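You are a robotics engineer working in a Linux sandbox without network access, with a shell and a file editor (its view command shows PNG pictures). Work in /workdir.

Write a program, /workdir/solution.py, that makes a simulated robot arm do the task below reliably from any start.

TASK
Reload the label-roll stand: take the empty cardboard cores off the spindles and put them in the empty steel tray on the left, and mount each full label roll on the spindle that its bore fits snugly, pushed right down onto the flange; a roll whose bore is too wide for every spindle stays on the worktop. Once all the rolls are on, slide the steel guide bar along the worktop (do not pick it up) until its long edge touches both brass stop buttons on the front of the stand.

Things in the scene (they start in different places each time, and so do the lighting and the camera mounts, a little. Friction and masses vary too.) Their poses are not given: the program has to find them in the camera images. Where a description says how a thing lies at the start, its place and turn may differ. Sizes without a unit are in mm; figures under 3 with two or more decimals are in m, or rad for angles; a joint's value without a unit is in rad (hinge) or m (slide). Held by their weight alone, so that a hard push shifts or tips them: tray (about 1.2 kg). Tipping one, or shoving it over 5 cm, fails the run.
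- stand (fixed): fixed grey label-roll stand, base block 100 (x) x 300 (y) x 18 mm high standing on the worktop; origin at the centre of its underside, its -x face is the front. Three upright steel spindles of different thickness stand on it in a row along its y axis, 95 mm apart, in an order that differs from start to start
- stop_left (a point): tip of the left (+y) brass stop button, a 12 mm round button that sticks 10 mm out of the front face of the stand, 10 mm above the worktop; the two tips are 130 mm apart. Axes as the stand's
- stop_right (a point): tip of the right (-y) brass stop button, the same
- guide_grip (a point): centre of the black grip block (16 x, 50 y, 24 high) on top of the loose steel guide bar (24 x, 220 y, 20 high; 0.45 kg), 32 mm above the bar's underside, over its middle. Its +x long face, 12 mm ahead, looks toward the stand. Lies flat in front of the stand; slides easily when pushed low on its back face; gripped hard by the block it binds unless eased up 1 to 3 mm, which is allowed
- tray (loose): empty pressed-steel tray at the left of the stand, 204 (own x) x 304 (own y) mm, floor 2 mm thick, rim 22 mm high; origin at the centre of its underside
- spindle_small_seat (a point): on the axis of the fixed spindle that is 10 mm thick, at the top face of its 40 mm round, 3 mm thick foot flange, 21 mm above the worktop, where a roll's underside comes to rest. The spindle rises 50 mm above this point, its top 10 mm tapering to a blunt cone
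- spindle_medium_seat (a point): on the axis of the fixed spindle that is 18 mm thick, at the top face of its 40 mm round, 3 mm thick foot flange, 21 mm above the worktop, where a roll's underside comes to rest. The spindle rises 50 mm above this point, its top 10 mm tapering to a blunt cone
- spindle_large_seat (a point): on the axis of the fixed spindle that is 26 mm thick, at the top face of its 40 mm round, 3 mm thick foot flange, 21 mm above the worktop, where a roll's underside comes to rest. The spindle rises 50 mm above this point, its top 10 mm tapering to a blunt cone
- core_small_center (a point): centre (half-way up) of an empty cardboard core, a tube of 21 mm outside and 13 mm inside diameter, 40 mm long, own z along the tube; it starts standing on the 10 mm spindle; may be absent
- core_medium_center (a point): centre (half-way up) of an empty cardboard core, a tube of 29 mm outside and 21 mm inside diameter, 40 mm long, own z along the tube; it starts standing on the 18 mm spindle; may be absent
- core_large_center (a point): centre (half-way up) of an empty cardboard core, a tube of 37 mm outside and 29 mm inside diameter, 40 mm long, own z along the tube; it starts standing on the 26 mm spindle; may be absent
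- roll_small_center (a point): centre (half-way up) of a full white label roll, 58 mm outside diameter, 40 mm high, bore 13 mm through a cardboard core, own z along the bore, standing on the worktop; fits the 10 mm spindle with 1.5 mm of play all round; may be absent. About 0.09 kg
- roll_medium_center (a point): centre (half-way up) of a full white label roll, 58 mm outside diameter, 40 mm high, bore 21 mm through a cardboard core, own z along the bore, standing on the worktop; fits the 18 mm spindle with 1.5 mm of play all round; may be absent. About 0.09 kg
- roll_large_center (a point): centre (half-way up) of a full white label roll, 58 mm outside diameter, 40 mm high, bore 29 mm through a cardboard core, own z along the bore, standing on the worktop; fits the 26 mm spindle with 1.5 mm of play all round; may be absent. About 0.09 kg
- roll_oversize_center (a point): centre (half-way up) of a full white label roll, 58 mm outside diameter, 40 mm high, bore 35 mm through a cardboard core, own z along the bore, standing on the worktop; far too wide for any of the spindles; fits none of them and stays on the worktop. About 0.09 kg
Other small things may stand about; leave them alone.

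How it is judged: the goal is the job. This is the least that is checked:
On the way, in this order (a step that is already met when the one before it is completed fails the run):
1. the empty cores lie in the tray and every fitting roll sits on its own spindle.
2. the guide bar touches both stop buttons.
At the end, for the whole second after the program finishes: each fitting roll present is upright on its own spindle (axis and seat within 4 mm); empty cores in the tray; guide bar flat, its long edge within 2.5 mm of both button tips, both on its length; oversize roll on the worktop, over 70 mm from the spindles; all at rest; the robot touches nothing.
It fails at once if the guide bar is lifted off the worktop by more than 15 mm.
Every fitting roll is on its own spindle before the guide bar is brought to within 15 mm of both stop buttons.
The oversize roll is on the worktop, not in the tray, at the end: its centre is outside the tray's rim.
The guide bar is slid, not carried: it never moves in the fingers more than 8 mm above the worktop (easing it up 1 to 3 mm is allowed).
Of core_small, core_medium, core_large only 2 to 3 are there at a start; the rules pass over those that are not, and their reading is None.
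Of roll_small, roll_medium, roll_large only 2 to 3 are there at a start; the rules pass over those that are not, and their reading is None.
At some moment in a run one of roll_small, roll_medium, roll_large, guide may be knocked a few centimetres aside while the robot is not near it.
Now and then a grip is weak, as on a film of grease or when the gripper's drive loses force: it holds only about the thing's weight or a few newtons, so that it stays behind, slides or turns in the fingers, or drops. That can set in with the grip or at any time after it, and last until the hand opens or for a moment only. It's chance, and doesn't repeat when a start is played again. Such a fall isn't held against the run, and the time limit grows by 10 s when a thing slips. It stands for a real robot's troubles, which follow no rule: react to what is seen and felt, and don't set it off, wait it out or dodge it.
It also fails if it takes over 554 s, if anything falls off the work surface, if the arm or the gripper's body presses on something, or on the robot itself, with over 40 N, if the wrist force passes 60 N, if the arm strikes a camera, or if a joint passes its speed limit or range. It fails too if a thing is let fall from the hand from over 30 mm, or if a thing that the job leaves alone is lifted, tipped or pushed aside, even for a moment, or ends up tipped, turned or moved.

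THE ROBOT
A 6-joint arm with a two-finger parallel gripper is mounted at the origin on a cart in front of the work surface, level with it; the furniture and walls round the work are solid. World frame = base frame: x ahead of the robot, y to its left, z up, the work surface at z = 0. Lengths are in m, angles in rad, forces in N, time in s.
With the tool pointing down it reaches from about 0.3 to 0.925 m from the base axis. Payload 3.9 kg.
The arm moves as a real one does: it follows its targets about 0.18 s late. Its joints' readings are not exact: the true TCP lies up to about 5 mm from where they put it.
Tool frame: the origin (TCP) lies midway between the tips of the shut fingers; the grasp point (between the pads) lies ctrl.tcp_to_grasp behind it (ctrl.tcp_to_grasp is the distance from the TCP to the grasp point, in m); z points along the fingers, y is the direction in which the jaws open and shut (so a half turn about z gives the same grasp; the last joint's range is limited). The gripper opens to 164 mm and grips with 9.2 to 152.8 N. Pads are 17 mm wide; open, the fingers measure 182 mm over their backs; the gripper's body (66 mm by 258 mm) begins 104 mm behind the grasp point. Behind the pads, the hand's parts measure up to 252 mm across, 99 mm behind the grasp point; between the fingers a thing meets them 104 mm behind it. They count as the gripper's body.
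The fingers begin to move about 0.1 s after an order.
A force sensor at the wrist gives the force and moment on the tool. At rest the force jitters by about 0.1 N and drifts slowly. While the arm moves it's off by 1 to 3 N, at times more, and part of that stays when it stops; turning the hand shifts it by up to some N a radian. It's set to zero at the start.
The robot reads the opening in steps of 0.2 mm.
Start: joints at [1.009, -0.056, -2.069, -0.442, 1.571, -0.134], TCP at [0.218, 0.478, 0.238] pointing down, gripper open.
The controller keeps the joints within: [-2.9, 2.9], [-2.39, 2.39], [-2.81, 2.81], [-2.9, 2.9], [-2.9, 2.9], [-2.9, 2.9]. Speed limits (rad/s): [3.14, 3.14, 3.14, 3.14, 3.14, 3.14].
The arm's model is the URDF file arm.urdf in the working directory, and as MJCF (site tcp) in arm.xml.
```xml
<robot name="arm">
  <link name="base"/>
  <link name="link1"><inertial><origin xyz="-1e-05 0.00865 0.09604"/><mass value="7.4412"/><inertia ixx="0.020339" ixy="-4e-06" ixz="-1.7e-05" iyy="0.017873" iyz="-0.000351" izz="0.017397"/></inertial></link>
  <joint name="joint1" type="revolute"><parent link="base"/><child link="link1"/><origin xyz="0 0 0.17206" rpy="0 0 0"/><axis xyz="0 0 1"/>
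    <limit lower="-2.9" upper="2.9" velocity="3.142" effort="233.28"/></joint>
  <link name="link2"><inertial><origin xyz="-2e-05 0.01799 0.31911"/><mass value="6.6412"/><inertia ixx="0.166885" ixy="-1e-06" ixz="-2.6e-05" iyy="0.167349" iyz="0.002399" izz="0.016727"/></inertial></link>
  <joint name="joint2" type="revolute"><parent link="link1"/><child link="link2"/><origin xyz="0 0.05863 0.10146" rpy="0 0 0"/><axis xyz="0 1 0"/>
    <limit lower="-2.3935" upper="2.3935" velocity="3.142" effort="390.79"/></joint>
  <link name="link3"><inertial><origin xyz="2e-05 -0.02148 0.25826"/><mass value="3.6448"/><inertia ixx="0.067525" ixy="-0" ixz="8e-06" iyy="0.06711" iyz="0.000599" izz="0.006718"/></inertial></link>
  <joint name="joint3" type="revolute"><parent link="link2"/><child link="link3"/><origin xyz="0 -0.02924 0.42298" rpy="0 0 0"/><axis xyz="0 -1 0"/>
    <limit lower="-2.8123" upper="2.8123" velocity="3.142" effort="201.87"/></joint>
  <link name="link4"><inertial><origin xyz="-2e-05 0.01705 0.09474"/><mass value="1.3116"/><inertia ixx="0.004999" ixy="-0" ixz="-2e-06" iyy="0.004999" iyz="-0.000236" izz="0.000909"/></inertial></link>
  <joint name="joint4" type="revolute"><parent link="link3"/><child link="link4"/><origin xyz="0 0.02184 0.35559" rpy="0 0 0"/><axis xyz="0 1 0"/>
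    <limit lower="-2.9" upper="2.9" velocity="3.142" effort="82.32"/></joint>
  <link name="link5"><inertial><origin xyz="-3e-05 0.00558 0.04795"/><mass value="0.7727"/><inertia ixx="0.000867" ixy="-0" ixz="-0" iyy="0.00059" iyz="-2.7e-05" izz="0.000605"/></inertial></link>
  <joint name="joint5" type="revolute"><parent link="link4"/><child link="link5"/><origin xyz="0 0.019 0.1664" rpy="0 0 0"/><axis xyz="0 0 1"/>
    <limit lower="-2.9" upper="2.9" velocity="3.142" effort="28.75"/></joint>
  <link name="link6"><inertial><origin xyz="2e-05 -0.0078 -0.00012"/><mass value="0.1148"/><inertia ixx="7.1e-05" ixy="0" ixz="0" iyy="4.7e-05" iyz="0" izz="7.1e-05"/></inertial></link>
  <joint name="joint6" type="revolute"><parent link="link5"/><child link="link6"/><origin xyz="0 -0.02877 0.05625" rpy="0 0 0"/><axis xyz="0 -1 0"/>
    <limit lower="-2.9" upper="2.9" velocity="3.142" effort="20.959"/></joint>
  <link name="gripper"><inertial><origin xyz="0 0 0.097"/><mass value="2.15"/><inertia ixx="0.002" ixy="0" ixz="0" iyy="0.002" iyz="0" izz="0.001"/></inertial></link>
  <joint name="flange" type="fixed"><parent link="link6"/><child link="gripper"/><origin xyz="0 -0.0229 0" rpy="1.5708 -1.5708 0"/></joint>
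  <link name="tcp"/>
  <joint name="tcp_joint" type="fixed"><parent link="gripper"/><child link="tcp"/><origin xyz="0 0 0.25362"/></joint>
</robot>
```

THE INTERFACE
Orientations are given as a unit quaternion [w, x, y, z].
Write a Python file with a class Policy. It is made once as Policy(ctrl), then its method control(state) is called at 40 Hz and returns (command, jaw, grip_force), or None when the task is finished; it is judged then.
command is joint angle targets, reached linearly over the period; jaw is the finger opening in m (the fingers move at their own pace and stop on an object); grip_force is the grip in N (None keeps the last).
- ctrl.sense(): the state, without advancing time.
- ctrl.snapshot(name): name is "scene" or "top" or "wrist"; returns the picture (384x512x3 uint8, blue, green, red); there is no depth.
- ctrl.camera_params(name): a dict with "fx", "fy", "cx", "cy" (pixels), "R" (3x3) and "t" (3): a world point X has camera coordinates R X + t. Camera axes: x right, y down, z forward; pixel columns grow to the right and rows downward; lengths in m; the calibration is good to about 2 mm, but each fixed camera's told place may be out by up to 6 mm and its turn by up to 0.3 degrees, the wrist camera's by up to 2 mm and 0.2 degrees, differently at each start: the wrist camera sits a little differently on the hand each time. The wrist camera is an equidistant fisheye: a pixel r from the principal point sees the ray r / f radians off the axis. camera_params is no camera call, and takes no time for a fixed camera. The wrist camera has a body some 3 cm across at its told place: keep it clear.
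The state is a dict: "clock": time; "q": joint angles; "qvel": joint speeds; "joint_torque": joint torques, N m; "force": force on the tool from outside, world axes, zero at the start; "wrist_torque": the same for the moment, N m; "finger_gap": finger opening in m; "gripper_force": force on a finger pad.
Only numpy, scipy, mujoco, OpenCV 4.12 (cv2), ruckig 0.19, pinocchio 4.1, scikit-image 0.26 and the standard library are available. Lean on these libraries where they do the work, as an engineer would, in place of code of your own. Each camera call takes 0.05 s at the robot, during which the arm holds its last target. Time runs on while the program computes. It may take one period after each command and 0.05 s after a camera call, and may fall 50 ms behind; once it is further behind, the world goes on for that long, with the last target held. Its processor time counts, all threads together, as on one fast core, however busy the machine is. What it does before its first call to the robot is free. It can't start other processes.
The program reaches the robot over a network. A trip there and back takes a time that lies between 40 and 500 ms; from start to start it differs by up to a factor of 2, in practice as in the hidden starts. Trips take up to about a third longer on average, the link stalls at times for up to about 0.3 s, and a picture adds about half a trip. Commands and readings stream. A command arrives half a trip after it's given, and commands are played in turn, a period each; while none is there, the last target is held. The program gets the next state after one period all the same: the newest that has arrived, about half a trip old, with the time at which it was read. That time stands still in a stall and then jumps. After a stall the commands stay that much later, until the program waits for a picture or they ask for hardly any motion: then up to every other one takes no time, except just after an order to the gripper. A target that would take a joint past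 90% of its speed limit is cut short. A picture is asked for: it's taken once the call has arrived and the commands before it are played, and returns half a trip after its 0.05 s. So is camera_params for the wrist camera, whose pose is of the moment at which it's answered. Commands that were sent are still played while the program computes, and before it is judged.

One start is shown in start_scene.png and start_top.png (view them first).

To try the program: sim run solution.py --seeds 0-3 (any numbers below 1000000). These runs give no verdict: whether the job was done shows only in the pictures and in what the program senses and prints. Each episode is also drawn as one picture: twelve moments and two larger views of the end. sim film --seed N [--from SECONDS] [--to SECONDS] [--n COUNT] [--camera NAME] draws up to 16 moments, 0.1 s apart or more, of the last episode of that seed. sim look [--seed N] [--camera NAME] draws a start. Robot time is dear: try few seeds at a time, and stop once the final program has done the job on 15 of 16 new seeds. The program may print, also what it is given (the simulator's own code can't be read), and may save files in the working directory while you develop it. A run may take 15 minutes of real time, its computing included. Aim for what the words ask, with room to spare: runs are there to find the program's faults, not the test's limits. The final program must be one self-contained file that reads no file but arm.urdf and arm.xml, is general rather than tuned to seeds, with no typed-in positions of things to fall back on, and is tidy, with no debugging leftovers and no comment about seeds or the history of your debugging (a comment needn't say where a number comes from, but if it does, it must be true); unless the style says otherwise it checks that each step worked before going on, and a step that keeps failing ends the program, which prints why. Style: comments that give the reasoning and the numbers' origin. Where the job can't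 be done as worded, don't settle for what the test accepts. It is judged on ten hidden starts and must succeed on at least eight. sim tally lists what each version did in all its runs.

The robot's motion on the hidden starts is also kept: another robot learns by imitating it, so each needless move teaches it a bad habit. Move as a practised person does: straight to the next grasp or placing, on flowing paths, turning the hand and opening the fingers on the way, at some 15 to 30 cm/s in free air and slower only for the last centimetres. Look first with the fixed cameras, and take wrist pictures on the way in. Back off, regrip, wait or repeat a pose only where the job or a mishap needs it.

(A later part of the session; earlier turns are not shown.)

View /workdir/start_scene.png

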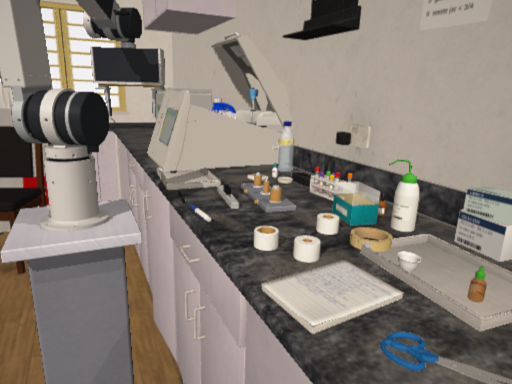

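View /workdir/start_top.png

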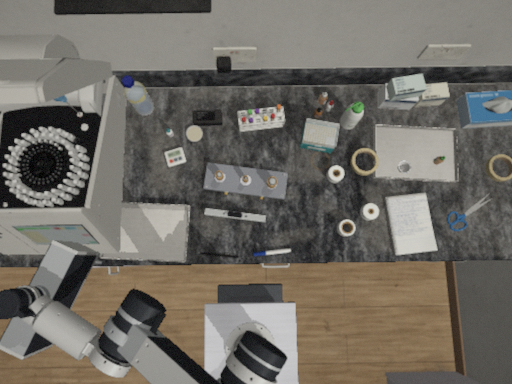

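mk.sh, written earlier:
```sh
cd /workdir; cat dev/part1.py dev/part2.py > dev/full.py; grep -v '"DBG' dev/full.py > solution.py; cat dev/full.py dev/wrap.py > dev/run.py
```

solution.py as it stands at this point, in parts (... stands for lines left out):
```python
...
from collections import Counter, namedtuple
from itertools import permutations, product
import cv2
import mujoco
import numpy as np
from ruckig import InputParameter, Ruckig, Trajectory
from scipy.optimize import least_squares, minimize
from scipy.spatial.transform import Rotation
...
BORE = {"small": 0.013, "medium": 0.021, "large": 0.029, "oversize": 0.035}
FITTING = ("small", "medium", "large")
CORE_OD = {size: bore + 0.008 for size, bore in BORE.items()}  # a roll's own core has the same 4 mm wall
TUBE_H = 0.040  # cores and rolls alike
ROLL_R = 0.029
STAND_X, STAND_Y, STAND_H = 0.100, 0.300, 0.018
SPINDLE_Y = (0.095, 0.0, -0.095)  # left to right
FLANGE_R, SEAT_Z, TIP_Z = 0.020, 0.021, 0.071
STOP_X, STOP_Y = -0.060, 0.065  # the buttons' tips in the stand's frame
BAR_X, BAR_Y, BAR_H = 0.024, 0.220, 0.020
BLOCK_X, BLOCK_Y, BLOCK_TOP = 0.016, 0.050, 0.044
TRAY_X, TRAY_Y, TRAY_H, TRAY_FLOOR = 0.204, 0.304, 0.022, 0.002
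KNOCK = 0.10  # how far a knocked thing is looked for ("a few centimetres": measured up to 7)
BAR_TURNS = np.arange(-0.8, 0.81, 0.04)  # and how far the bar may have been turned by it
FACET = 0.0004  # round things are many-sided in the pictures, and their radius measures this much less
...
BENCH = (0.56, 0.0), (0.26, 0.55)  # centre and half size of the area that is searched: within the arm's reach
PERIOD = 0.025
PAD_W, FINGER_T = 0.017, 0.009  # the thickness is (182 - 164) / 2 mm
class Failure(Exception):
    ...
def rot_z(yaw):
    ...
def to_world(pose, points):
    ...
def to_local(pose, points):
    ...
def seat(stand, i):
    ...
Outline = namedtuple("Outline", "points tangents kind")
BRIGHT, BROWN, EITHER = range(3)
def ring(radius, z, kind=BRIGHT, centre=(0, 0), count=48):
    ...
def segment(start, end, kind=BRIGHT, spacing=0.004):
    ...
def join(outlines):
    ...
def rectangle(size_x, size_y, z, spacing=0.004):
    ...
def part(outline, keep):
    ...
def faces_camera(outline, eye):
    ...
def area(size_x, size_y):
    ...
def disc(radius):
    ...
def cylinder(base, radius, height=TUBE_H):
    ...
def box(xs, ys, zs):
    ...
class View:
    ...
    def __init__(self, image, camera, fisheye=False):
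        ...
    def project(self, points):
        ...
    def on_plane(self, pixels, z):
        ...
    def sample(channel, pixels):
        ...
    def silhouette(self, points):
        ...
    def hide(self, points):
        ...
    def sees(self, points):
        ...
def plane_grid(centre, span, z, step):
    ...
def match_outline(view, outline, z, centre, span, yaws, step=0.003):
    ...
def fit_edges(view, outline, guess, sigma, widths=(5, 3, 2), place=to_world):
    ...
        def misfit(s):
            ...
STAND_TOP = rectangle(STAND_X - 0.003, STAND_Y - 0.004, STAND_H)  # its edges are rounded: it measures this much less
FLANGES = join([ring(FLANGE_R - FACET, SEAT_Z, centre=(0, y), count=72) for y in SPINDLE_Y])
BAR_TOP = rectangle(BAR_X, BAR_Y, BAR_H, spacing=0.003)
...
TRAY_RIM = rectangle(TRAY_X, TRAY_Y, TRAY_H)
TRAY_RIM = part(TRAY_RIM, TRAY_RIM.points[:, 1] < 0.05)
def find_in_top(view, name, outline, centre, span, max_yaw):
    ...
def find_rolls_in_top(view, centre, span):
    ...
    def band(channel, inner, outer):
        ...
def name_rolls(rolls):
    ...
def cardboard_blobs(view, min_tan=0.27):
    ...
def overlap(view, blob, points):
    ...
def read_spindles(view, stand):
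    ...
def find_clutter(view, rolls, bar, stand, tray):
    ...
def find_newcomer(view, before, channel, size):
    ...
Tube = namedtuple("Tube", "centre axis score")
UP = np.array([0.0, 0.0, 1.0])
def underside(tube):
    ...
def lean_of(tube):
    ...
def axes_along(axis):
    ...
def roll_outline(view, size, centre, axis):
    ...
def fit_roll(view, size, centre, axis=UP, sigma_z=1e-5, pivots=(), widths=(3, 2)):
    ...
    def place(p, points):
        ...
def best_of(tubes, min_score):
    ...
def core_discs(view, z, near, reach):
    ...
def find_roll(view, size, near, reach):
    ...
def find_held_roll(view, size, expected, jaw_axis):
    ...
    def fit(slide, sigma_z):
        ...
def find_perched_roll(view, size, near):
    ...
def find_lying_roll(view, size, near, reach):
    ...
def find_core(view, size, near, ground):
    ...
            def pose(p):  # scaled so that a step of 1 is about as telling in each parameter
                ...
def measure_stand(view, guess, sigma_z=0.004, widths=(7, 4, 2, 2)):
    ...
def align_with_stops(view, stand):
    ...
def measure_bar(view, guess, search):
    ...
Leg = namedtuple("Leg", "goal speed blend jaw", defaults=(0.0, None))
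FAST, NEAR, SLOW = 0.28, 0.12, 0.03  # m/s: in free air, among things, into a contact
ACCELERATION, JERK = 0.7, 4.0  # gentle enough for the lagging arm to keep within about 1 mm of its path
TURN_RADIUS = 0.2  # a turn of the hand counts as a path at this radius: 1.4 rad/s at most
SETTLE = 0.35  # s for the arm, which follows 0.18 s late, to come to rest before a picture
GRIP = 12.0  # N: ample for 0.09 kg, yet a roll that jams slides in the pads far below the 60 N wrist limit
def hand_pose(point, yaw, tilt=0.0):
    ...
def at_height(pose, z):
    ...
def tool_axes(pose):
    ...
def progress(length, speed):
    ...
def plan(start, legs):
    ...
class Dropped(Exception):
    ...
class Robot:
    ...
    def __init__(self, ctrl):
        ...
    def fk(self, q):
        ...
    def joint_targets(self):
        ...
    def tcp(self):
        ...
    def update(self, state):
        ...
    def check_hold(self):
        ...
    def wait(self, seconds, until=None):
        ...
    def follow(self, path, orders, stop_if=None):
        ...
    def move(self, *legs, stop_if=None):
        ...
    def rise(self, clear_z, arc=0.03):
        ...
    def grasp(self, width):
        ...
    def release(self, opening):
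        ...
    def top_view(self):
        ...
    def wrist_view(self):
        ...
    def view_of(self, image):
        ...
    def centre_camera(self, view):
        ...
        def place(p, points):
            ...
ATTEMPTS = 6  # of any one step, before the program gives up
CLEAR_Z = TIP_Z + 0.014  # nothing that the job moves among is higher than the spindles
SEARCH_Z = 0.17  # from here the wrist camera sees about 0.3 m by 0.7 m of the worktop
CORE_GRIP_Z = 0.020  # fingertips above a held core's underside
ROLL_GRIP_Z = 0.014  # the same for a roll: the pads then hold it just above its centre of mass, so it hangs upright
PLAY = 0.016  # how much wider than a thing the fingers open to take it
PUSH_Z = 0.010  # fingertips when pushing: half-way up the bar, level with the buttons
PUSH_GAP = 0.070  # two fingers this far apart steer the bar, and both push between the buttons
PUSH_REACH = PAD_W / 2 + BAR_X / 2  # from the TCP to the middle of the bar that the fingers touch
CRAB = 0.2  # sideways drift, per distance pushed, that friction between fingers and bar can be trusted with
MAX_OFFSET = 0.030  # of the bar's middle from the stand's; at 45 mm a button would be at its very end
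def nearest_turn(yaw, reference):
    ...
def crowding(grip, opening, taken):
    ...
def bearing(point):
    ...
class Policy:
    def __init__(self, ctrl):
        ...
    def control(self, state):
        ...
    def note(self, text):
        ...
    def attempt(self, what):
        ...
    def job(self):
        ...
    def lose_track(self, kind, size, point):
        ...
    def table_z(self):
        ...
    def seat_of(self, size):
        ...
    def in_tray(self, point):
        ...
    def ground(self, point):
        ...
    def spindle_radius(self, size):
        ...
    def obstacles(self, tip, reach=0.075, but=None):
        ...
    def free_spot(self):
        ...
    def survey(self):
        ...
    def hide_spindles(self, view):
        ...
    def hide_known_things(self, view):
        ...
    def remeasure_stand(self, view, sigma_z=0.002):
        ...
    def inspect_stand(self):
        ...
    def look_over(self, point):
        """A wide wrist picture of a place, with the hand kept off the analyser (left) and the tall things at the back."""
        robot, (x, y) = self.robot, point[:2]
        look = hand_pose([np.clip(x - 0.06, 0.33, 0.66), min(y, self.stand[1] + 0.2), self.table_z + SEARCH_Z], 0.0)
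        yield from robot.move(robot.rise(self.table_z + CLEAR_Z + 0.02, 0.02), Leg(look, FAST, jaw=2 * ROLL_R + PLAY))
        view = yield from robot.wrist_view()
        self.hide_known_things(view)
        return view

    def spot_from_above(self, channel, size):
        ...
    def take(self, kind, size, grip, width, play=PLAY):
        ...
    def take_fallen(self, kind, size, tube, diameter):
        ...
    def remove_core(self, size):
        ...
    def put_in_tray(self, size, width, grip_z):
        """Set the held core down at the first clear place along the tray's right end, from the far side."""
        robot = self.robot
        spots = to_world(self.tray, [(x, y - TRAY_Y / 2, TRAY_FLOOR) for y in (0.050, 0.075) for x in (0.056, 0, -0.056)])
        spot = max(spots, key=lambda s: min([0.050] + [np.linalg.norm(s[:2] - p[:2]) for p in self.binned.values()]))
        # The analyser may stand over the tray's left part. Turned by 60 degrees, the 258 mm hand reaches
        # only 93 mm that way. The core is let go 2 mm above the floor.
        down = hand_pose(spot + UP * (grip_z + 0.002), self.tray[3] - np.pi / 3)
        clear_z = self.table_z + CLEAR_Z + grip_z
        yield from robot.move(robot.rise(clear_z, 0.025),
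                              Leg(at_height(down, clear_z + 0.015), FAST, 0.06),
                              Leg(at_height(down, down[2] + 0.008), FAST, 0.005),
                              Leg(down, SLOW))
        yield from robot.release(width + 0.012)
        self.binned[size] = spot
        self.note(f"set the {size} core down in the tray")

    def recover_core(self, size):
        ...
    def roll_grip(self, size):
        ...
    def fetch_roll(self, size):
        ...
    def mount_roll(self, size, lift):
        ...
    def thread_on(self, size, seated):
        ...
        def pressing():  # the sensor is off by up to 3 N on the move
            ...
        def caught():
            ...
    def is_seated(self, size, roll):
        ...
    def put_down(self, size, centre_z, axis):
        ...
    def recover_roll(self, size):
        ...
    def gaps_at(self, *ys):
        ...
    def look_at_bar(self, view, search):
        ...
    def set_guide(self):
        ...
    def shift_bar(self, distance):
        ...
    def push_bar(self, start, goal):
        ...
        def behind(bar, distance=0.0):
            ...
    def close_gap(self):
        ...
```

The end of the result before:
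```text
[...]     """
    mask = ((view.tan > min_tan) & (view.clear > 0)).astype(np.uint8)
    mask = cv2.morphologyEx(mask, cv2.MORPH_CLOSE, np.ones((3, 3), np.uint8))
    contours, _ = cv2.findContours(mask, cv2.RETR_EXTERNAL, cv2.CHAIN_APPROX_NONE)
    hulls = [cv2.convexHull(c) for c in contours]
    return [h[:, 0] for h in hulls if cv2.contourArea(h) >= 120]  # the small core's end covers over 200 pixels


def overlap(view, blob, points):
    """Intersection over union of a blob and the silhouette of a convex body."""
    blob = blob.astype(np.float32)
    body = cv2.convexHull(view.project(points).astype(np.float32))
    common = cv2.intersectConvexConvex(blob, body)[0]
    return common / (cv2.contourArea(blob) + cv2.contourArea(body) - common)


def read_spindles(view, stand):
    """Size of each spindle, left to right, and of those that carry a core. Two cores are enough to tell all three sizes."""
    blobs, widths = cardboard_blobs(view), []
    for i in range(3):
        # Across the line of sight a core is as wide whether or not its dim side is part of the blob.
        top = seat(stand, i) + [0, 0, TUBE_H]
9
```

```bash
cd /workdir; python3 - <<'E'
def rep(a,b):
    global s
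    assert a in s,a
    s=s.replace(a,b)
s=open('dev/part2.py').read()
rep('''        # The analyser may stand over the tray's left part. Turned by 60 degrees, the 258 mm hand reaches
        # only 93 mm that way. The core is let go 2 mm above the floor.
        down = hand_pose(spot + UP * (grip_z + 0.002), self.tray[3] - np.pi / 3)''','''        # The analyser may stand over the tray's left half, so the 258 mm hand turns its narrow side to it,
        # camera away. The core is let go 2 mm above the floor.
        down = hand_pose(spot + UP * (grip_z + 0.002), self.tray[3] - np.pi / 2)''')
rep("for y in (0.050, 0.075) for x in (0.056, 0, -0.056)]","for y in (0.045, 0.080) for x in (0.056, 0, -0.056)]")
rep("min([0.050] + [","min([0.055] + [")
rep("min(y, self.stand[1] + 0.2)","min(y, self.stand[1] + 0.12)")
open('dev/part2.py','w').write(s)
E
sh dev/mk.sh; sed -n '/^# =* the job/,$p' solution.py
```

```text
# ============================================================================ the job
ATTEMPTS = 6  # of any one step, before the program gives up
CLEAR_Z = TIP_Z + 0.014  # nothing that the job moves among is higher than the spindles
SEARCH_Z = 0.17  # from here the wrist camera sees about 0.3 m by 0.7 m of the worktop
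CORE_GRIP_Z = 0.020  # fingertips above a held core's underside
ROLL_GRIP_Z = 0.014  # the same for a roll: the pads then hold it just above its centre of mass, so it hangs upright
PLAY = 0.016  # how much wider than a thing the fingers open to take it
PUSH_Z = 0.010  # fingertips when pushing: half-way up the bar, level with the buttons
PUSH_GAP = 0.070  # two fingers this far apart steer the bar, and both push between the buttons
PUSH_REACH = PAD_W / 2 + BAR_X / 2  # from the TCP to the middle of the bar that the fingers touch
CRAB = 0.2  # sideways drift, per distance pushed, that friction between fingers and bar can be trusted with
MAX_OFFSET = 0.030  # of the bar's middle from the stand's; at 45 mm a button would be at its very end


def nearest_turn(yaw, reference):
    """A half turn gives the same grasp: take the one that is nearer the reference."""
    return reference + (yaw - reference + np.pi / 2) % np.pi - np.pi / 2


def crowding(grip, opening, taken):
    """A cost for open fingers that come within 10 mm of taken points; 1 mm weighs like 0.3 rad of turning."""
    local = np.abs((taken - grip[:2]) @ rot_z(grip[3])[:2, :2]) - (0, (opening + FINGER_T) / 2)
    beyond = np.abs(local) - (PAD_W / 2, FINGER_T / 2)
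    room = beyond.max(axis=1).min(initial=0.010)
    return 300 * (0.010 - room) + 1500 * max(0.002 - room, 0)


def bearing(point):
    return np.arctan2(point[1], point[0])


class Policy:
    def __init__(self, ctrl):
        self.robot = Robot(ctrl)
        self.steps = self.job()
        self.stand = self.tray = self.bar = self.clutter = self.first_view = None
        self.sizes = []  # of the spindles, left to right
        self.cores = []  # sizes of the cores that are still on their spindles
        self.binned = {}  # size -> underside, of the cores in the tray
        self.rolls = {}  # size -> underside, of the rolls that stand on the worktop
        self.mounted = set()  # sizes of the rolls that are on their spindles
        self.astray = {}  # (kind, size) -> where to look first, for things that slipped from the fingers
        self.last_held = None  # (kind, size)
        self.tries = Counter()

    def control(self, state):
        self.robot.update(state)
        try:
            next(self.steps)
        except StopIteration:
            return None
        except Failure as failure:
            print(f"Stopped: {failure}.")
            return None
        return self.robot.joint_targets(), self.robot.jaw, GRIP

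    def note(self, text):
        print(f"{self.robot.state['clock']:5.1f} s  {text}")

    def attempt(self, what):
        self.tries[what] += 1
        if self.tries[what] > ATTEMPTS:
            raise Failure(f"could not {what} in {ATTEMPTS} attempts")

    def job(self):
        """Always do the first thing that is still to be done; a mishap merely changes what that is."""
        self.survey()
        yield from self.inspect_stand()
        while True:
            try:
                # The far spindle is loaded first, so that no roll is carried over a mounted one.
                waiting = [size for size in self.sizes if size in self.rolls]
                if self.astray:
                    kind, size = next(iter(self.astray))
                    yield from (self.recover_core if kind == "core" else self.recover_roll)(size)
                elif self.cores:
                    yield from self.remove_core(self.cores[0])
                elif waiting:
                    yield from self.fetch_roll(waiting[0])
                elif (yield from self.set_guide()):
                    return self.note("the guide bar touches both buttons; done")
            except Dropped:
                self.note("the {1} {0} slipped from the fingers".format(*self.last_held))
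                self.lose_track(*self.last_held, self.robot.lost_at)
                self.robot.lost_at = None

    def lose_track(self, kind, size, point):
        if kind == "core":
            self.binned.pop(size, None)
            self.cores = [other for other in self.cores if other != size]
        else:
            self.rolls.pop(size, None)
            self.mounted.discard(size)
        self.astray[kind, size] = point

    # ------------------------------------------------------------------------ what is where
    @property
    def table_z(self):
        """The worktop's height as the joint readings have it: a few mm off zero."""
        return self.stand[2]

    def seat_of(self, size):
        return seat(self.stand, self.sizes.index(size))

    def in_tray(self, point):
        return np.all(np.abs(to_local(self.tray, point)[:2]) < (TRAY_X / 2 - 0.005, TRAY_Y / 2 - 0.005))

    def ground(self, point):
        """Height of the surface that a thing at this place rests on."""
        on_stand = np.all(np.abs(to_local(self.stand, point)[:2]) < (STAND_X / 2, STAND_Y / 2))
        return self.table_z + STAND_H * on_stand

    def spindle_radius(self, size):
        """Of the spindle with whatever is on it."""
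        return ROLL_R if size in self.mounted else CORE_OD[size] / 2 if size in self.cores else BORE[size] / 2 - 0.0015

    def obstacles(self, tip, reach=0.075, but=None):
        """Points (x, y), within reach of a place, of whatever fingertips coming down to its height could meet."""
        things = [(to_world(pose, area(x, y)), height) for pose, x, y, height in (
            (self.stand, STAND_X, STAND_Y, STAND_H), (self.bar, BAR_X, BAR_Y, BAR_H), (self.bar, BLOCK_X, BLOCK_Y, BLOCK_TOP),
            (self.tray, TRAY_X + 0.004, TRAY_Y + 0.004, TRAY_H))]
        things += [(disc(ROLL_R) + position, TUBE_H) for size, position in self.rolls.items() if size != but]
        things += [(disc(self.spindle_radius(size)) + self.seat_of(size), TIP_Z) for size in self.sizes]
        points = np.vstack([self.clutter] + [p[:, :2] for p, height in things if self.table_z + height > tip[2] - 0.004])
        return points[np.linalg.norm(points - tip[:2], axis=1) < reach]

    def free_spot(self):
        """A clear place on the worktop, in front of the stand and to its right, to put a roll down."""
        middle = to_world(self.stand, [-0.14, -0.28, 0])
        spots = plane_grid(middle[:2], (0.06, 0.12), self.table_z, 0.02).reshape(-1, 3)
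        room = np.linalg.norm(spots[:, None, :2] - self.obstacles(middle, 0.25), axis=-1).min(axis=1, initial=0.09)
        return spots[np.argmax(room - 0.05 * np.linalg.norm(spots - middle, axis=1))]

    # ------------------------------------------------------------------------ looking
    def survey(self):
        view = self.first_view = self.robot.top_view()
        self.stand = find_in_top(view, "stand", STAND_TOP, BENCH[0], (0.22, 0.25), 0.32)
        self.tray = find_in_top(view, "tray", TRAY_RIM, to_world(self.stand, [-0.12, 0.36, 0])[:2], (0.2, 0.2), 0.28)
        self.bar = find_in_top(view, "guide bar", BAR_TOP, to_world(self.stand, [-0.17, 0, 0])[:2], (0.09, 0.11), 0.64)
        self.rolls = name_rolls(find_rolls_in_top(view, *BENCH))
        self.clutter = find_clutter(view, self.rolls.values(), self.bar, self.stand, self.tray)
        # This picture is what a lost thing is later told from. The rolls are painted out, so that one that falls over
        # where it stood is a change, and the dark parts are raised, so that a shadow moving off the worktop is none.
        for roll in self.rolls.values():
            view.grey[view.silhouette(cylinder(roll, ROLL_R + 0.004))] = 0
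        view.grey = np.maximum(view.grey, np.median(view.grey))

    def hide_spindles(self, view):
        """Mask what stands on the flanges, so that its edges are not taken for the stand's."""
        for size in self.sizes:
            view.hide(cylinder(self.seat_of(size), self.spindle_radius(size) + 0.002, TUBE_H + 0.005))

    def hide_known_things(self, view):
        """When looking for a thing that is astray, mask the others; first see whether they were hit or knocked."""
        if view.fisheye:
            for size, last in self.rolls.items():
                roll = find_roll(view, size, last, KNOCK)
                self.rolls[size] = underside(roll) if roll else last
            bar = measure_bar(view, self.bar, search=True) if view.sees(self.bar[:3])[0] else None
        else:
            bar, _ = match_outline(view, BAR_TOP, self.table_z, self.bar[:2], (KNOCK, KNOCK), self.bar[3] + BAR_TURNS)
        if bar is not None:
            self.bar = bar
        for position in self.rolls.values():
            view.hide(cylinder(position, ROLL_R + 0.002))
        for size in (*self.mounted, *self.cores):
            view.hide(cylinder(self.seat_of(size), self.spindle_radius(size) + 0.003))
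        for size, position in self.binned.items():
            view.hide(cylinder(position, CORE_OD[size] / 2 + 0.004))

    def remeasure_stand(self, view, sigma_z=0.002):
        """The arm's error changes by a mm or two from place to place, so each close picture renews the stand's pose."""
        self.hide_spindles(view)
        pose = measure_stand(view, self.stand, sigma_z, (4, 2, 2))
        if pose is not None:
            self.stand = pose

    def inspect_stand(self):
        """On the way to the first core: measure the stand, and bring all else into line with it."""
        robot, rough = self.robot, self.stand
        look = hand_pose(to_world(rough, [-0.025, 0.05, 0.13]), rough[3])
        yield from robot.move(Leg(look, FAST, jaw=CORE_OD["large"] + PLAY))
        while len(self.cores) < 2:
            self.attempt("make out the stand and at least two cores on it")
            view = robot.centre_camera((yield from robot.wrist_view()))
            # The top camera (6 mm, 0.3 degrees) and the arm (5 mm) can disagree by about 2 cm.
            guess, _ = match_outline(view, STAND_TOP, 0.0, rough[:2], (0.025, 0.025), rough[3] + np.arange(-2, 3) * 0.015, 0.002)
            self.stand = measure_stand(view, guess)
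            if self.stand is not None:
                self.sizes, self.cores = read_spindles(view, self.stand)
        self.remeasure_stand(view)
        offset = self.stand[:3] - rough[:3]
        for position in (self.tray, self.bar, *self.rolls.values()):
            position[:3] += offset
        self.clutter += offset[:2]
        robot.top_camera = dict(robot.top_camera, t=robot.top_camera["t"] - robot.top_camera["R"] @ offset)
        self.note(f"spindles from the left {self.sizes}, cores {self.cores}, rolls {list(self.rolls)}")

    def look_over(self, point):
        """A wide wrist picture of a place, with the hand kept off the analyser (left) and the tall things at the back."""
        robot, (x, y) = self.robot, point[:2]
        look = hand_pose([np.clip(x - 0.06, 0.33, 0.66), min(y, self.stand[1] + 0.12), self.table_z + SEARCH_Z], 0.0)
        yield from robot.move(robot.rise(self.table_z + CLEAR_Z + 0.02, 0.02), Leg(look, FAST, jaw=2 * ROLL_R + PLAY))
        view = yield from robot.wrist_view()
        self.hide_known_things(view)
        return view

    def spot_from_above(self, channel, size):
        """Draw the hand back behind the worktop's edge, and find with the top camera what is new on it."""
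        robot = self.robot
        yield from robot.move(Leg(hand_pose([0.25, np.copysign(0.25, robot.pose[1]), SEARCH_Z], 0.0), FAST))
        yield from robot.wait(SETTLE)
        view = robot.top_view()
        self.hide_known_things(view)
        tcp, axes = robot.fk(robot.state["q"])
        view.hide(box((-0.06, 0.105), (-0.14, 0.14), (0, -0.4)) @ axes.T + tcp)
        if channel == "grey":  # the bar and the tray are as pale as a roll, and one may have moved, the other come out of shade
            view.hide(to_world(self.bar, area(BAR_X + 0.008, BAR_Y + 0.008) + UP * BAR_H))
            view.hide(to_world(self.tray, area(TRAY_X + 0.02, TRAY_Y + 0.02)))
        return find_newcomer(view, self.first_view, channel, size)

    # ------------------------------------------------------------------------ gripping
    def take(self, kind, size, grip, width, play=PLAY):
        """Come down on a thing from above, and close on it."""
        robot = self.robot
        self.attempt(f"move the {size} {kind}")
        # Sideways motion ends above the rolls or, near the stand, above the spindles.
        by_stand = np.all(np.abs(to_local(self.stand, grip[:3])[:2]) < (STAND_X / 2 + 0.03, STAND_Y / 2 + 0.03))
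        clear_z = max(grip[2] + 0.04, self.table_z + (CLEAR_Z if by_stand else TUBE_H + 0.015))
        yield from robot.move(robot.rise(self.table_z + CLEAR_Z),
                              Leg(at_height(grip, clear_z + 0.025), FAST, 0.025, jaw=width + play), Leg(grip, NEAR))
        self.last_held = kind, size
        yield from robot.grasp(width)

    def take_fallen(self, kind, size, tube, diameter):
        """Take a tube however it has come to rest, in the way that leaves the fingers most room. Returns the width held."""
        lean = lean_of(tube)
        # The pads go well past its middle, but stay 6 mm above the worktop, whose height is known to about 2 mm.
        tip = np.r_[tube.centre[:2], max(tube.centre[2] - 0.010, self.ground(tube.centre) + 0.006)]
        # A way to hold it: yaw, width, fingertips raised by, and how much worse a hold that is.
        if lean < 0.15:
            ways = [(bearing(tip) + turn, diameter, up, abs(turn) + 50 * up) for turn in np.arange(-1.5, 1.6, 0.15) for up in (0, 0.013)]
        else:
            ways = [(bearing(tube.axis) + turn, diameter, 0, 2 * abs(turn)) for turn in (0, -0.2, 0.2)]
            if lean > 1.3:  # by its ends, if it has rolled up against something
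                ways += [(bearing(tube.axis) + np.pi / 2 + turn, TUBE_H, 0, 1 + 2 * abs(turn)) for turn in (0, -0.2, 0.2)]
        taken = {up: self.obstacles(tip + UP * up) for up in {way[2] for way in ways}}
        grasps = []
        for (yaw, width, up, cost), along, play in product(ways, (0, -0.006, 0.006), (PLAY, PLAY / 2)):
            grip = hand_pose(tip + rot_z(yaw) @ [along, 0, up], nearest_turn(yaw, bearing(tip)))
            cost += 100 * abs(along) + 50 * (PLAY - play) + crowding(grip, width + play, taken[up])
            grasps.append((cost, grip, width, play))
        cost, grip, width, play = min(grasps, key=lambda grasp: grasp[0])
        yield from self.take(kind, size, grip, width, play)
        return width

    # ------------------------------------------------------------------------ cores
    def remove_core(self, size):
        yield from self.take("core", size, hand_pose(self.seat_of(size) + UP * CORE_GRIP_Z, self.stand[3]), CORE_OD[size])
        self.cores.remove(size)
        yield from self.put_in_tray(size, CORE_OD[size], CORE_GRIP_Z)
< truncated lines 262-286 >
... yield from self.spot_from_above("redness", CORE_OD[size])
            return
        del self.astray["core", size]
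        if self.in_tray(core.centre):
            self.binned[size] = np.r_[core.centre[:2], self.table_z]
            self.note("it fell into the tray")
        elif np.linalg.norm((core.centre - self.seat_of(size))[:2]) < 0.007:
            self.cores.insert(0, size)
            self.note("it is still on its spindle")
        else:
            self.note(f"it is {'lying' if lean_of(core) > 1 else 'standing'} at {np.round(core.centre, 3)}")
            width = yield from self.take_fallen("core", size, core, CORE_OD[size])
            yield from self.put_in_tray(size, width, self.robot.pose[2] - self.ground(core.centre))

    # ------------------------------------------------------------------------ rolls
    def roll_grip(self, size):
        """The grasp, turned as little from the stand's yaw as may be, at which both fingers clear the roll's neighbours."""
        tip = self.rolls[size] + UP * ROLL_GRIP_Z
        taken = self.obstacles(tip, but=size)
        # The hand stays roughly across the line of reach, lest its ends swing into the tall things at the back.
        return min((hand_pose(tip, bearing(tip) + turn) for turn in np.arange(-0.8, 0.81, 0.05)),
                   key=lambda grip: abs(grip[3] - self.stand[3]) + crowding(grip, 2 * ROLL_R + PLAY, taken))

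    def fetch_roll(self, size):
        """Take a roll from the worktop, looking again on the way in: any of them may have been knocked aside."""
        robot = self.robot
        look = at_height(self.roll_grip(size), self.table_z + CLEAR_Z + 0.015)
        look[:3] -= 0.015 * tool_axes(look)[:, 0]  # the hand's body hides what is behind the fingers
        yield from robot.move(robot.rise(self.table_z + CLEAR_Z, 0.02), Leg(look, FAST, jaw=2 * ROLL_R + PLAY))
        view = yield from robot.wrist_view()
        for other, last in list(self.rolls.items()):
            roll = find_roll(view, other, np.r_[last[:2], self.table_z], KNOCK)
            if roll:
                self.rolls[other] = underside(roll)
            elif other == size:
                self.note(f"the {size} roll is not where it was")
                return self.lose_track("roll", size, last)
        yield from self.take("roll", size, self.roll_grip(size), 2 * ROLL_R)
        del self.rolls[size]
        yield from self.mount_roll(size, BLOCK_TOP + 0.012)

    def mount_roll(self, size, lift):
        """Carry the held roll to its spindle, having first lifted its underside to the height given, and seat it."""
        robot = self.robot
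        # Stop just short of the spindle, where one picture shows both its flange and the held roll.
        look = hand_pose(self.seat_of(size) + rot_z(self.stand[3]) @ [-0.042, 0, CLEAR_Z - SEAT_Z + ROLL_GRIP_Z], self.stand[3])
        yield from robot.move(robot.rise(self.table_z + lift + ROLL_GRIP_Z), Leg(look, FAST))
        view = yield from robot.wrist_view()
        tcp, axes = robot.fk(robot.state["q"])
        roll = find_held_roll(view, size, tcp - UP * ROLL_GRIP_Z, axes[:, 1])
        if roll is None:
            self.note(f"the {size} roll has shifted in the fingers; taking a new grip")
            # It may have been pushed up in the fingers, so take the fingertips down to 7 mm before letting go.
            return (yield from self.put_down(size, TUBE_H / 2 - 0.005, UP))
        view.hide(cylinder(underside(roll), ROLL_R + 0.001))
        self.remeasure_stand(view)
        flange, share = fit_edges(view, ring(FLANGE_R - FACET, 0, count=72), self.seat_of(size), (0.0005, 0.0005, 1e-5), (2, 2),
                                  lambda p, points: points + p)
        seated = hand_pose(flange + tcp - underside(roll), look[3])
        if (yield from self.thread_on(size, seated)):
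            yield from robot.release(2 * ROLL_R + 0.012)
            self.mounted.add(size)
            self.note(f"seated the {size} roll")
        else:
            self.note(f"the {size} roll did not go down its spindle")
            self.attempt(f"thread the {size} roll onto its spindle")
            yield from self.mount_roll(size, CLEAR_Z)

    def thread_on(self, size, seated):
        """Lower the held roll over its spindle and press it onto the flange. True if it is down."""
        robot = self.robot
        rest = robot.state["force"][2]
        over_z = max(seated[2] + TIP_Z - SEAT_Z + 0.010, robot.pose[2])

        def pressing():  # the sensor is off by up to 3 N on the move
            return robot.state["force"][2] - rest > 6

        def caught():
            return pressing() and robot.tcp[2] > seated[2] + 0.008

        # 2 mm too far presses with 15 to 25 N, as the arm gives (measured: about 14 N per mm).
        stopped = yield from robot.move(Leg(at_height(robot.pose, over_z), NEAR, 0.002),
                                        Leg(at_height(seated, over_z), NEAR, 0.004),
                                        Leg(at_height(seated, seated[2] + 0.036), 0.05, 0.004),
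                                        Leg(at_height(seated, seated[2] + 0.005), 0.09, 0.004),
                                        Leg(at_height(seated, seated[2] - 0.002), SLOW), stop_if=caught)
        if stopped:
            return False
        yield from robot.wait(1.5, until=lambda: pressing() or robot.tcp[2] < seated[2] - 0.0017)
        if pressing():
            return not caught()
        # No push was felt, so the grip is weak and the roll slides in it: see whether it is down.
        view = yield from robot.wrist_view()
        tcp, axes = robot.fk(robot.state["q"])
        roll = find_held_roll(view, size, self.seat_of(size), axes[:, 1])
        return roll is not None and self.is_seated(size, roll)

    def is_seated(self, size, roll):
        # Sideways the bore has 1.5 mm of play; the rest is for the measurement.
        miss = underside(roll) - self.seat_of(size)
        return np.linalg.norm(miss[:2]) < 0.005 and abs(miss[2]) < 0.008

    def put_down(self, size, centre_z, axis):
        """Put the held roll on a clear part of the worktop; centre_z is its centre's height above the fingertips."""
        robot = self.robot
        ahead, sideways, _ = axis @ tool_axes(robot.pose) * np.copysign(1, axis[2])
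        lean = np.arcsin(np.clip(ahead, -1, 1))
        # Let go at under 55 degrees (radius to half height), a roll drops onto its end. One that lies further over is
        # turned up by leaning the hand, sideways, where the arm has room, and no further than keeps its body 60 mm up.
        # One held by its ends cannot be turned up so: it is laid down in the open, to be taken across next time.
        tilt = -np.sign(lean) * min(abs(lean), 0.95) if abs(lean) > 0.6 else 0.0
        left = np.pi / 2 if abs(sideways) > 0.7 else abs(lean + tilt)
        spot = self.free_spot()
        down = hand_pose(spot + UP * (np.cos(left) * TUBE_H / 2 + np.sin(left) * ROLL_R + 0.002),
                         -np.pi / 2 if tilt else self.stand[3], tilt)
        back = -tool_axes(down)[:, 2]
        down[:3] -= centre_z * back
        high = self.table_z + CLEAR_Z + 0.035
        yield from robot.move(robot.rise(high, 0.02), Leg(np.r_[down[:2], high, down[3], 0], FAST, 0.03),
                              Leg(at_height(down, down[2] + 0.05), FAST, 0.01), Leg(down, 0.06))
        yield from robot.release(2 * ROLL_R + PLAY)
        if left < 1:
            self.rolls[size] = spot
        else:
            self.astray["roll", size] = spot
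        if tilt:
            yield from robot.move(Leg(down + np.r_[0.07 * back + 0.03 * UP, 0, 0], NEAR, 0.02),
                                  Leg(hand_pose(spot + UP * SEARCH_Z, down[3]), FAST))

    def recover_roll(self, size):
        self.attempt(f"find the {size} roll")
        point = np.r_[self.astray["roll", size][:2], self.table_z]
        view = yield from self.look_over(point)
        roll = find_roll(view, size, point, 0.2)
        if roll is None or self.ground(roll.centre) > self.table_z:  # not simply standing on the worktop
            roll = (find_roll(view, size, self.seat_of(size), 0.005) or find_perched_roll(view, size, point)
                    or find_lying_roll(view, size, np.r_[point[:2], self.ground(point)], 0.08))
        if roll is None:
            self.astray["roll", size] = yield from self.spot_from_above("grey", 0.05)
            return
        del self.astray["roll", size]
        base = underside(roll)
        self.note(f"it is at {np.round(roll.centre, 3)}, leaning {np.degrees(lean_of(roll)):.0f} degrees")
        if self.is_seated(size, roll):
            self.mounted.add(size)
        elif lean_of(roll) < 0.15 and base[2] < self.table_z + 0.005:
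            self.rolls[size] = np.r_[base[:2], self.table_z]
            yield from self.take("roll", size, self.roll_grip(size), 2 * ROLL_R)
            del self.rolls[size]
            yield from self.mount_roll(size, CLEAR_Z)
        else:
            yield from self.take_fallen("roll", size, roll, 2 * ROLL_R)
            if lean_of(roll) < 0.15:
                yield from self.mount_roll(size, CLEAR_Z)
            else:
                yield from self.put_down(size, roll.centre[2] - self.robot.pose[2], roll.axis)

    # ------------------------------------------------------------------------ guide bar
    def gaps_at(self, *ys):
        """Distance from the bar's front face to the line of the buttons' tips, at these places along the stand."""
        return to_local(self.bar, to_world(self.stand, [(STOP_X, y, 0) for y in ys]))[:, 0] - BAR_X / 2

    def look_at_bar(self, view, search):
        self.remeasure_stand(view, sigma_z=1e-5)  # with the flanges covered, the height is better left as it is
        self.stand = align_with_stops(view, self.stand)
        view.hide(to_world(self.stand, STAND_TOP.points))
        bar = measure_bar(view, np.r_[self.bar[:2], self.table_z, self.bar[3]], search)
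        if bar is not None:
            self.bar = bar
        return bar is not None

    def set_guide(self):
        """Check the rolls, then slide the bar home. True once it is seen to touch both buttons."""
        robot = self.robot
        self.attempt("bring the guide bar to its buttons")
        # From here one picture shows all three spindles, and the worktop to 250 mm in front of them.
        look = hand_pose(to_world(self.stand, [-0.165, to_local(self.stand, self.bar[:3])[1] / 2, 0.15]), self.stand[3])
        yield from robot.move(robot.rise(self.table_z + CLEAR_Z), Leg(look, FAST, jaw=PUSH_GAP))
        view = yield from robot.wrist_view()
        for size in list(self.mounted):
            if not find_roll(view, size, self.seat_of(size), 0.005):
                self.note(f"the {size} roll is not seen on its seat")
                self.lose_track("roll", size, self.seat_of(size))
        if self.astray:
            return False
        if not self.look_at_bar(view, search=True):  # knocked to where the hand's body hides it?
            yield from robot.move(Leg(look + np.r_[-0.06, 0, 0.03, 0, 0], FAST))
            if not self.look_at_bar((yield from robot.wrist_view()), search=True):
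                return False
        x, y, _ = to_local(self.stand, self.bar[:3])
        # The first push ends 8 mm short of the buttons. Pushed along an arc, the bar would then lie end_y
        # to the side; some drift takes part of that away.
        end_x = STOP_X - BAR_X / 2 - 0.008
        travel = max(end_x - x, 0)
        end_y = y + travel * np.tan((self.bar[3] - self.stand[3]) / 2)
        drift = np.clip(end_y, -CRAB * travel, CRAB * travel)
        if abs(end_y - drift) > MAX_OFFSET:
            yield from self.shift_bar(-end_y)
            return False
        goal = np.r_[to_world(self.stand, [end_x, end_y - drift, 0]), self.stand[3]]
        yield from self.push_bar(self.bar if travel else goal, goal)
        if travel:
            self.bar = goal
        if self.look_at_bar((yield from robot.wrist_view()), search=False):
            yield from self.close_gap()
        away = robot.pose - np.r_[0.010 * tool_axes(robot.pose)[:, 0], 0, 0]
        yield from robot.move(Leg(away, NEAR, 0.005), Leg(at_height(away, self.table_z + CLEAR_Z), FAST))
        seen = self.look_at_bar((yield from robot.wrist_view()), search=False)
        # From up here a bar that touches measures 0.1 to 0.8 mm away.
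        return seen and self.gaps_at(STOP_Y, -STOP_Y).max() < 0.0015 and abs(to_local(self.stand, self.bar[:3])[1]) < 0.038

    def shift_bar(self, distance):
        """Nudge the bar along its own length, with the open fingers astride its grip block."""
        robot = self.robot
        self.note(f"the guide bar lies too far to one side; shifting it by {1e3 * distance:.0f} mm")
        astride = hand_pose(self.bar[:3] + UP * (BAR_H + 0.008), self.bar[3])
        along = np.r_[rot_z(self.bar[3])[:, 1], 0, 0]
        slack = np.copysign((PUSH_GAP - BLOCK_Y) / 2, distance)
        yield from robot.move(Leg(at_height(astride, self.table_z + CLEAR_Z), FAST, 0.025), Leg(astride, NEAR, 0.003),
                              Leg(astride + along * (distance + slack), 0.06), Leg(astride + along * distance, NEAR))
        self.bar[:3] += along[:3] * distance

    def push_bar(self, start, goal):
        """Come down behind the bar, and push it from one pose to another with both fingers low on its back face."""
        def behind(bar, distance=0.0):
            return hand_pose(to_world(bar, [-PUSH_REACH - distance, 0, PUSH_Z]), bar[3])

        down = behind(start, 0.008)
        yield from self.robot.move(Leg(at_height(down, self.table_z + CLEAR_Z), FAST, 0.025), Leg(down, NEAR, 0.004),
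                                   Leg(behind(start), 0.04, 0.002), Leg(behind(goal), 0.08))

    def close_gap(self):
        """Push on by the gap just measured, creeping over its last part until the buttons are felt."""
        robot = self.robot
        ahead = np.r_[rot_z(self.stand[3])[:, 0], 0, 0]
        y = to_local(self.stand, robot.pose[:3])[1]
        # Contact is felt 0.5 to 1.1 mm before the measured gap is used up, so the creep begins 1.6 mm before.
        gap = self.gaps_at(y + PUSH_GAP / 2, y - PUSH_GAP / 2).max()
        # The fingers are on the bar already, unless they measure further off than the camera's place can be wrong.
        slack = max(-to_local(self.bar, robot.pose[:3])[0] - PUSH_REACH - 0.0025, 0)
        near, rest = robot.pose + ahead * max(slack + gap - 0.0016, 0), robot.state["force"].copy()
        # Against the buttons the force grows by about 27 N per mm (measured). At 0.7 mm/s the arm goes on for
        # under 0.8 mm before the news arrives, even if the link stalls. Sliding takes under 3 N.
        yield from robot.move(Leg(near, 0.02, 0.0001), Leg(near + ahead * 0.007, 0.0007),
                              stop_if=lambda: (rest - robot.state["force"]) @ ahead[:3] > 5)
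        self.bar[:3] += ahead[:3] * (gap - 0.0005)
```

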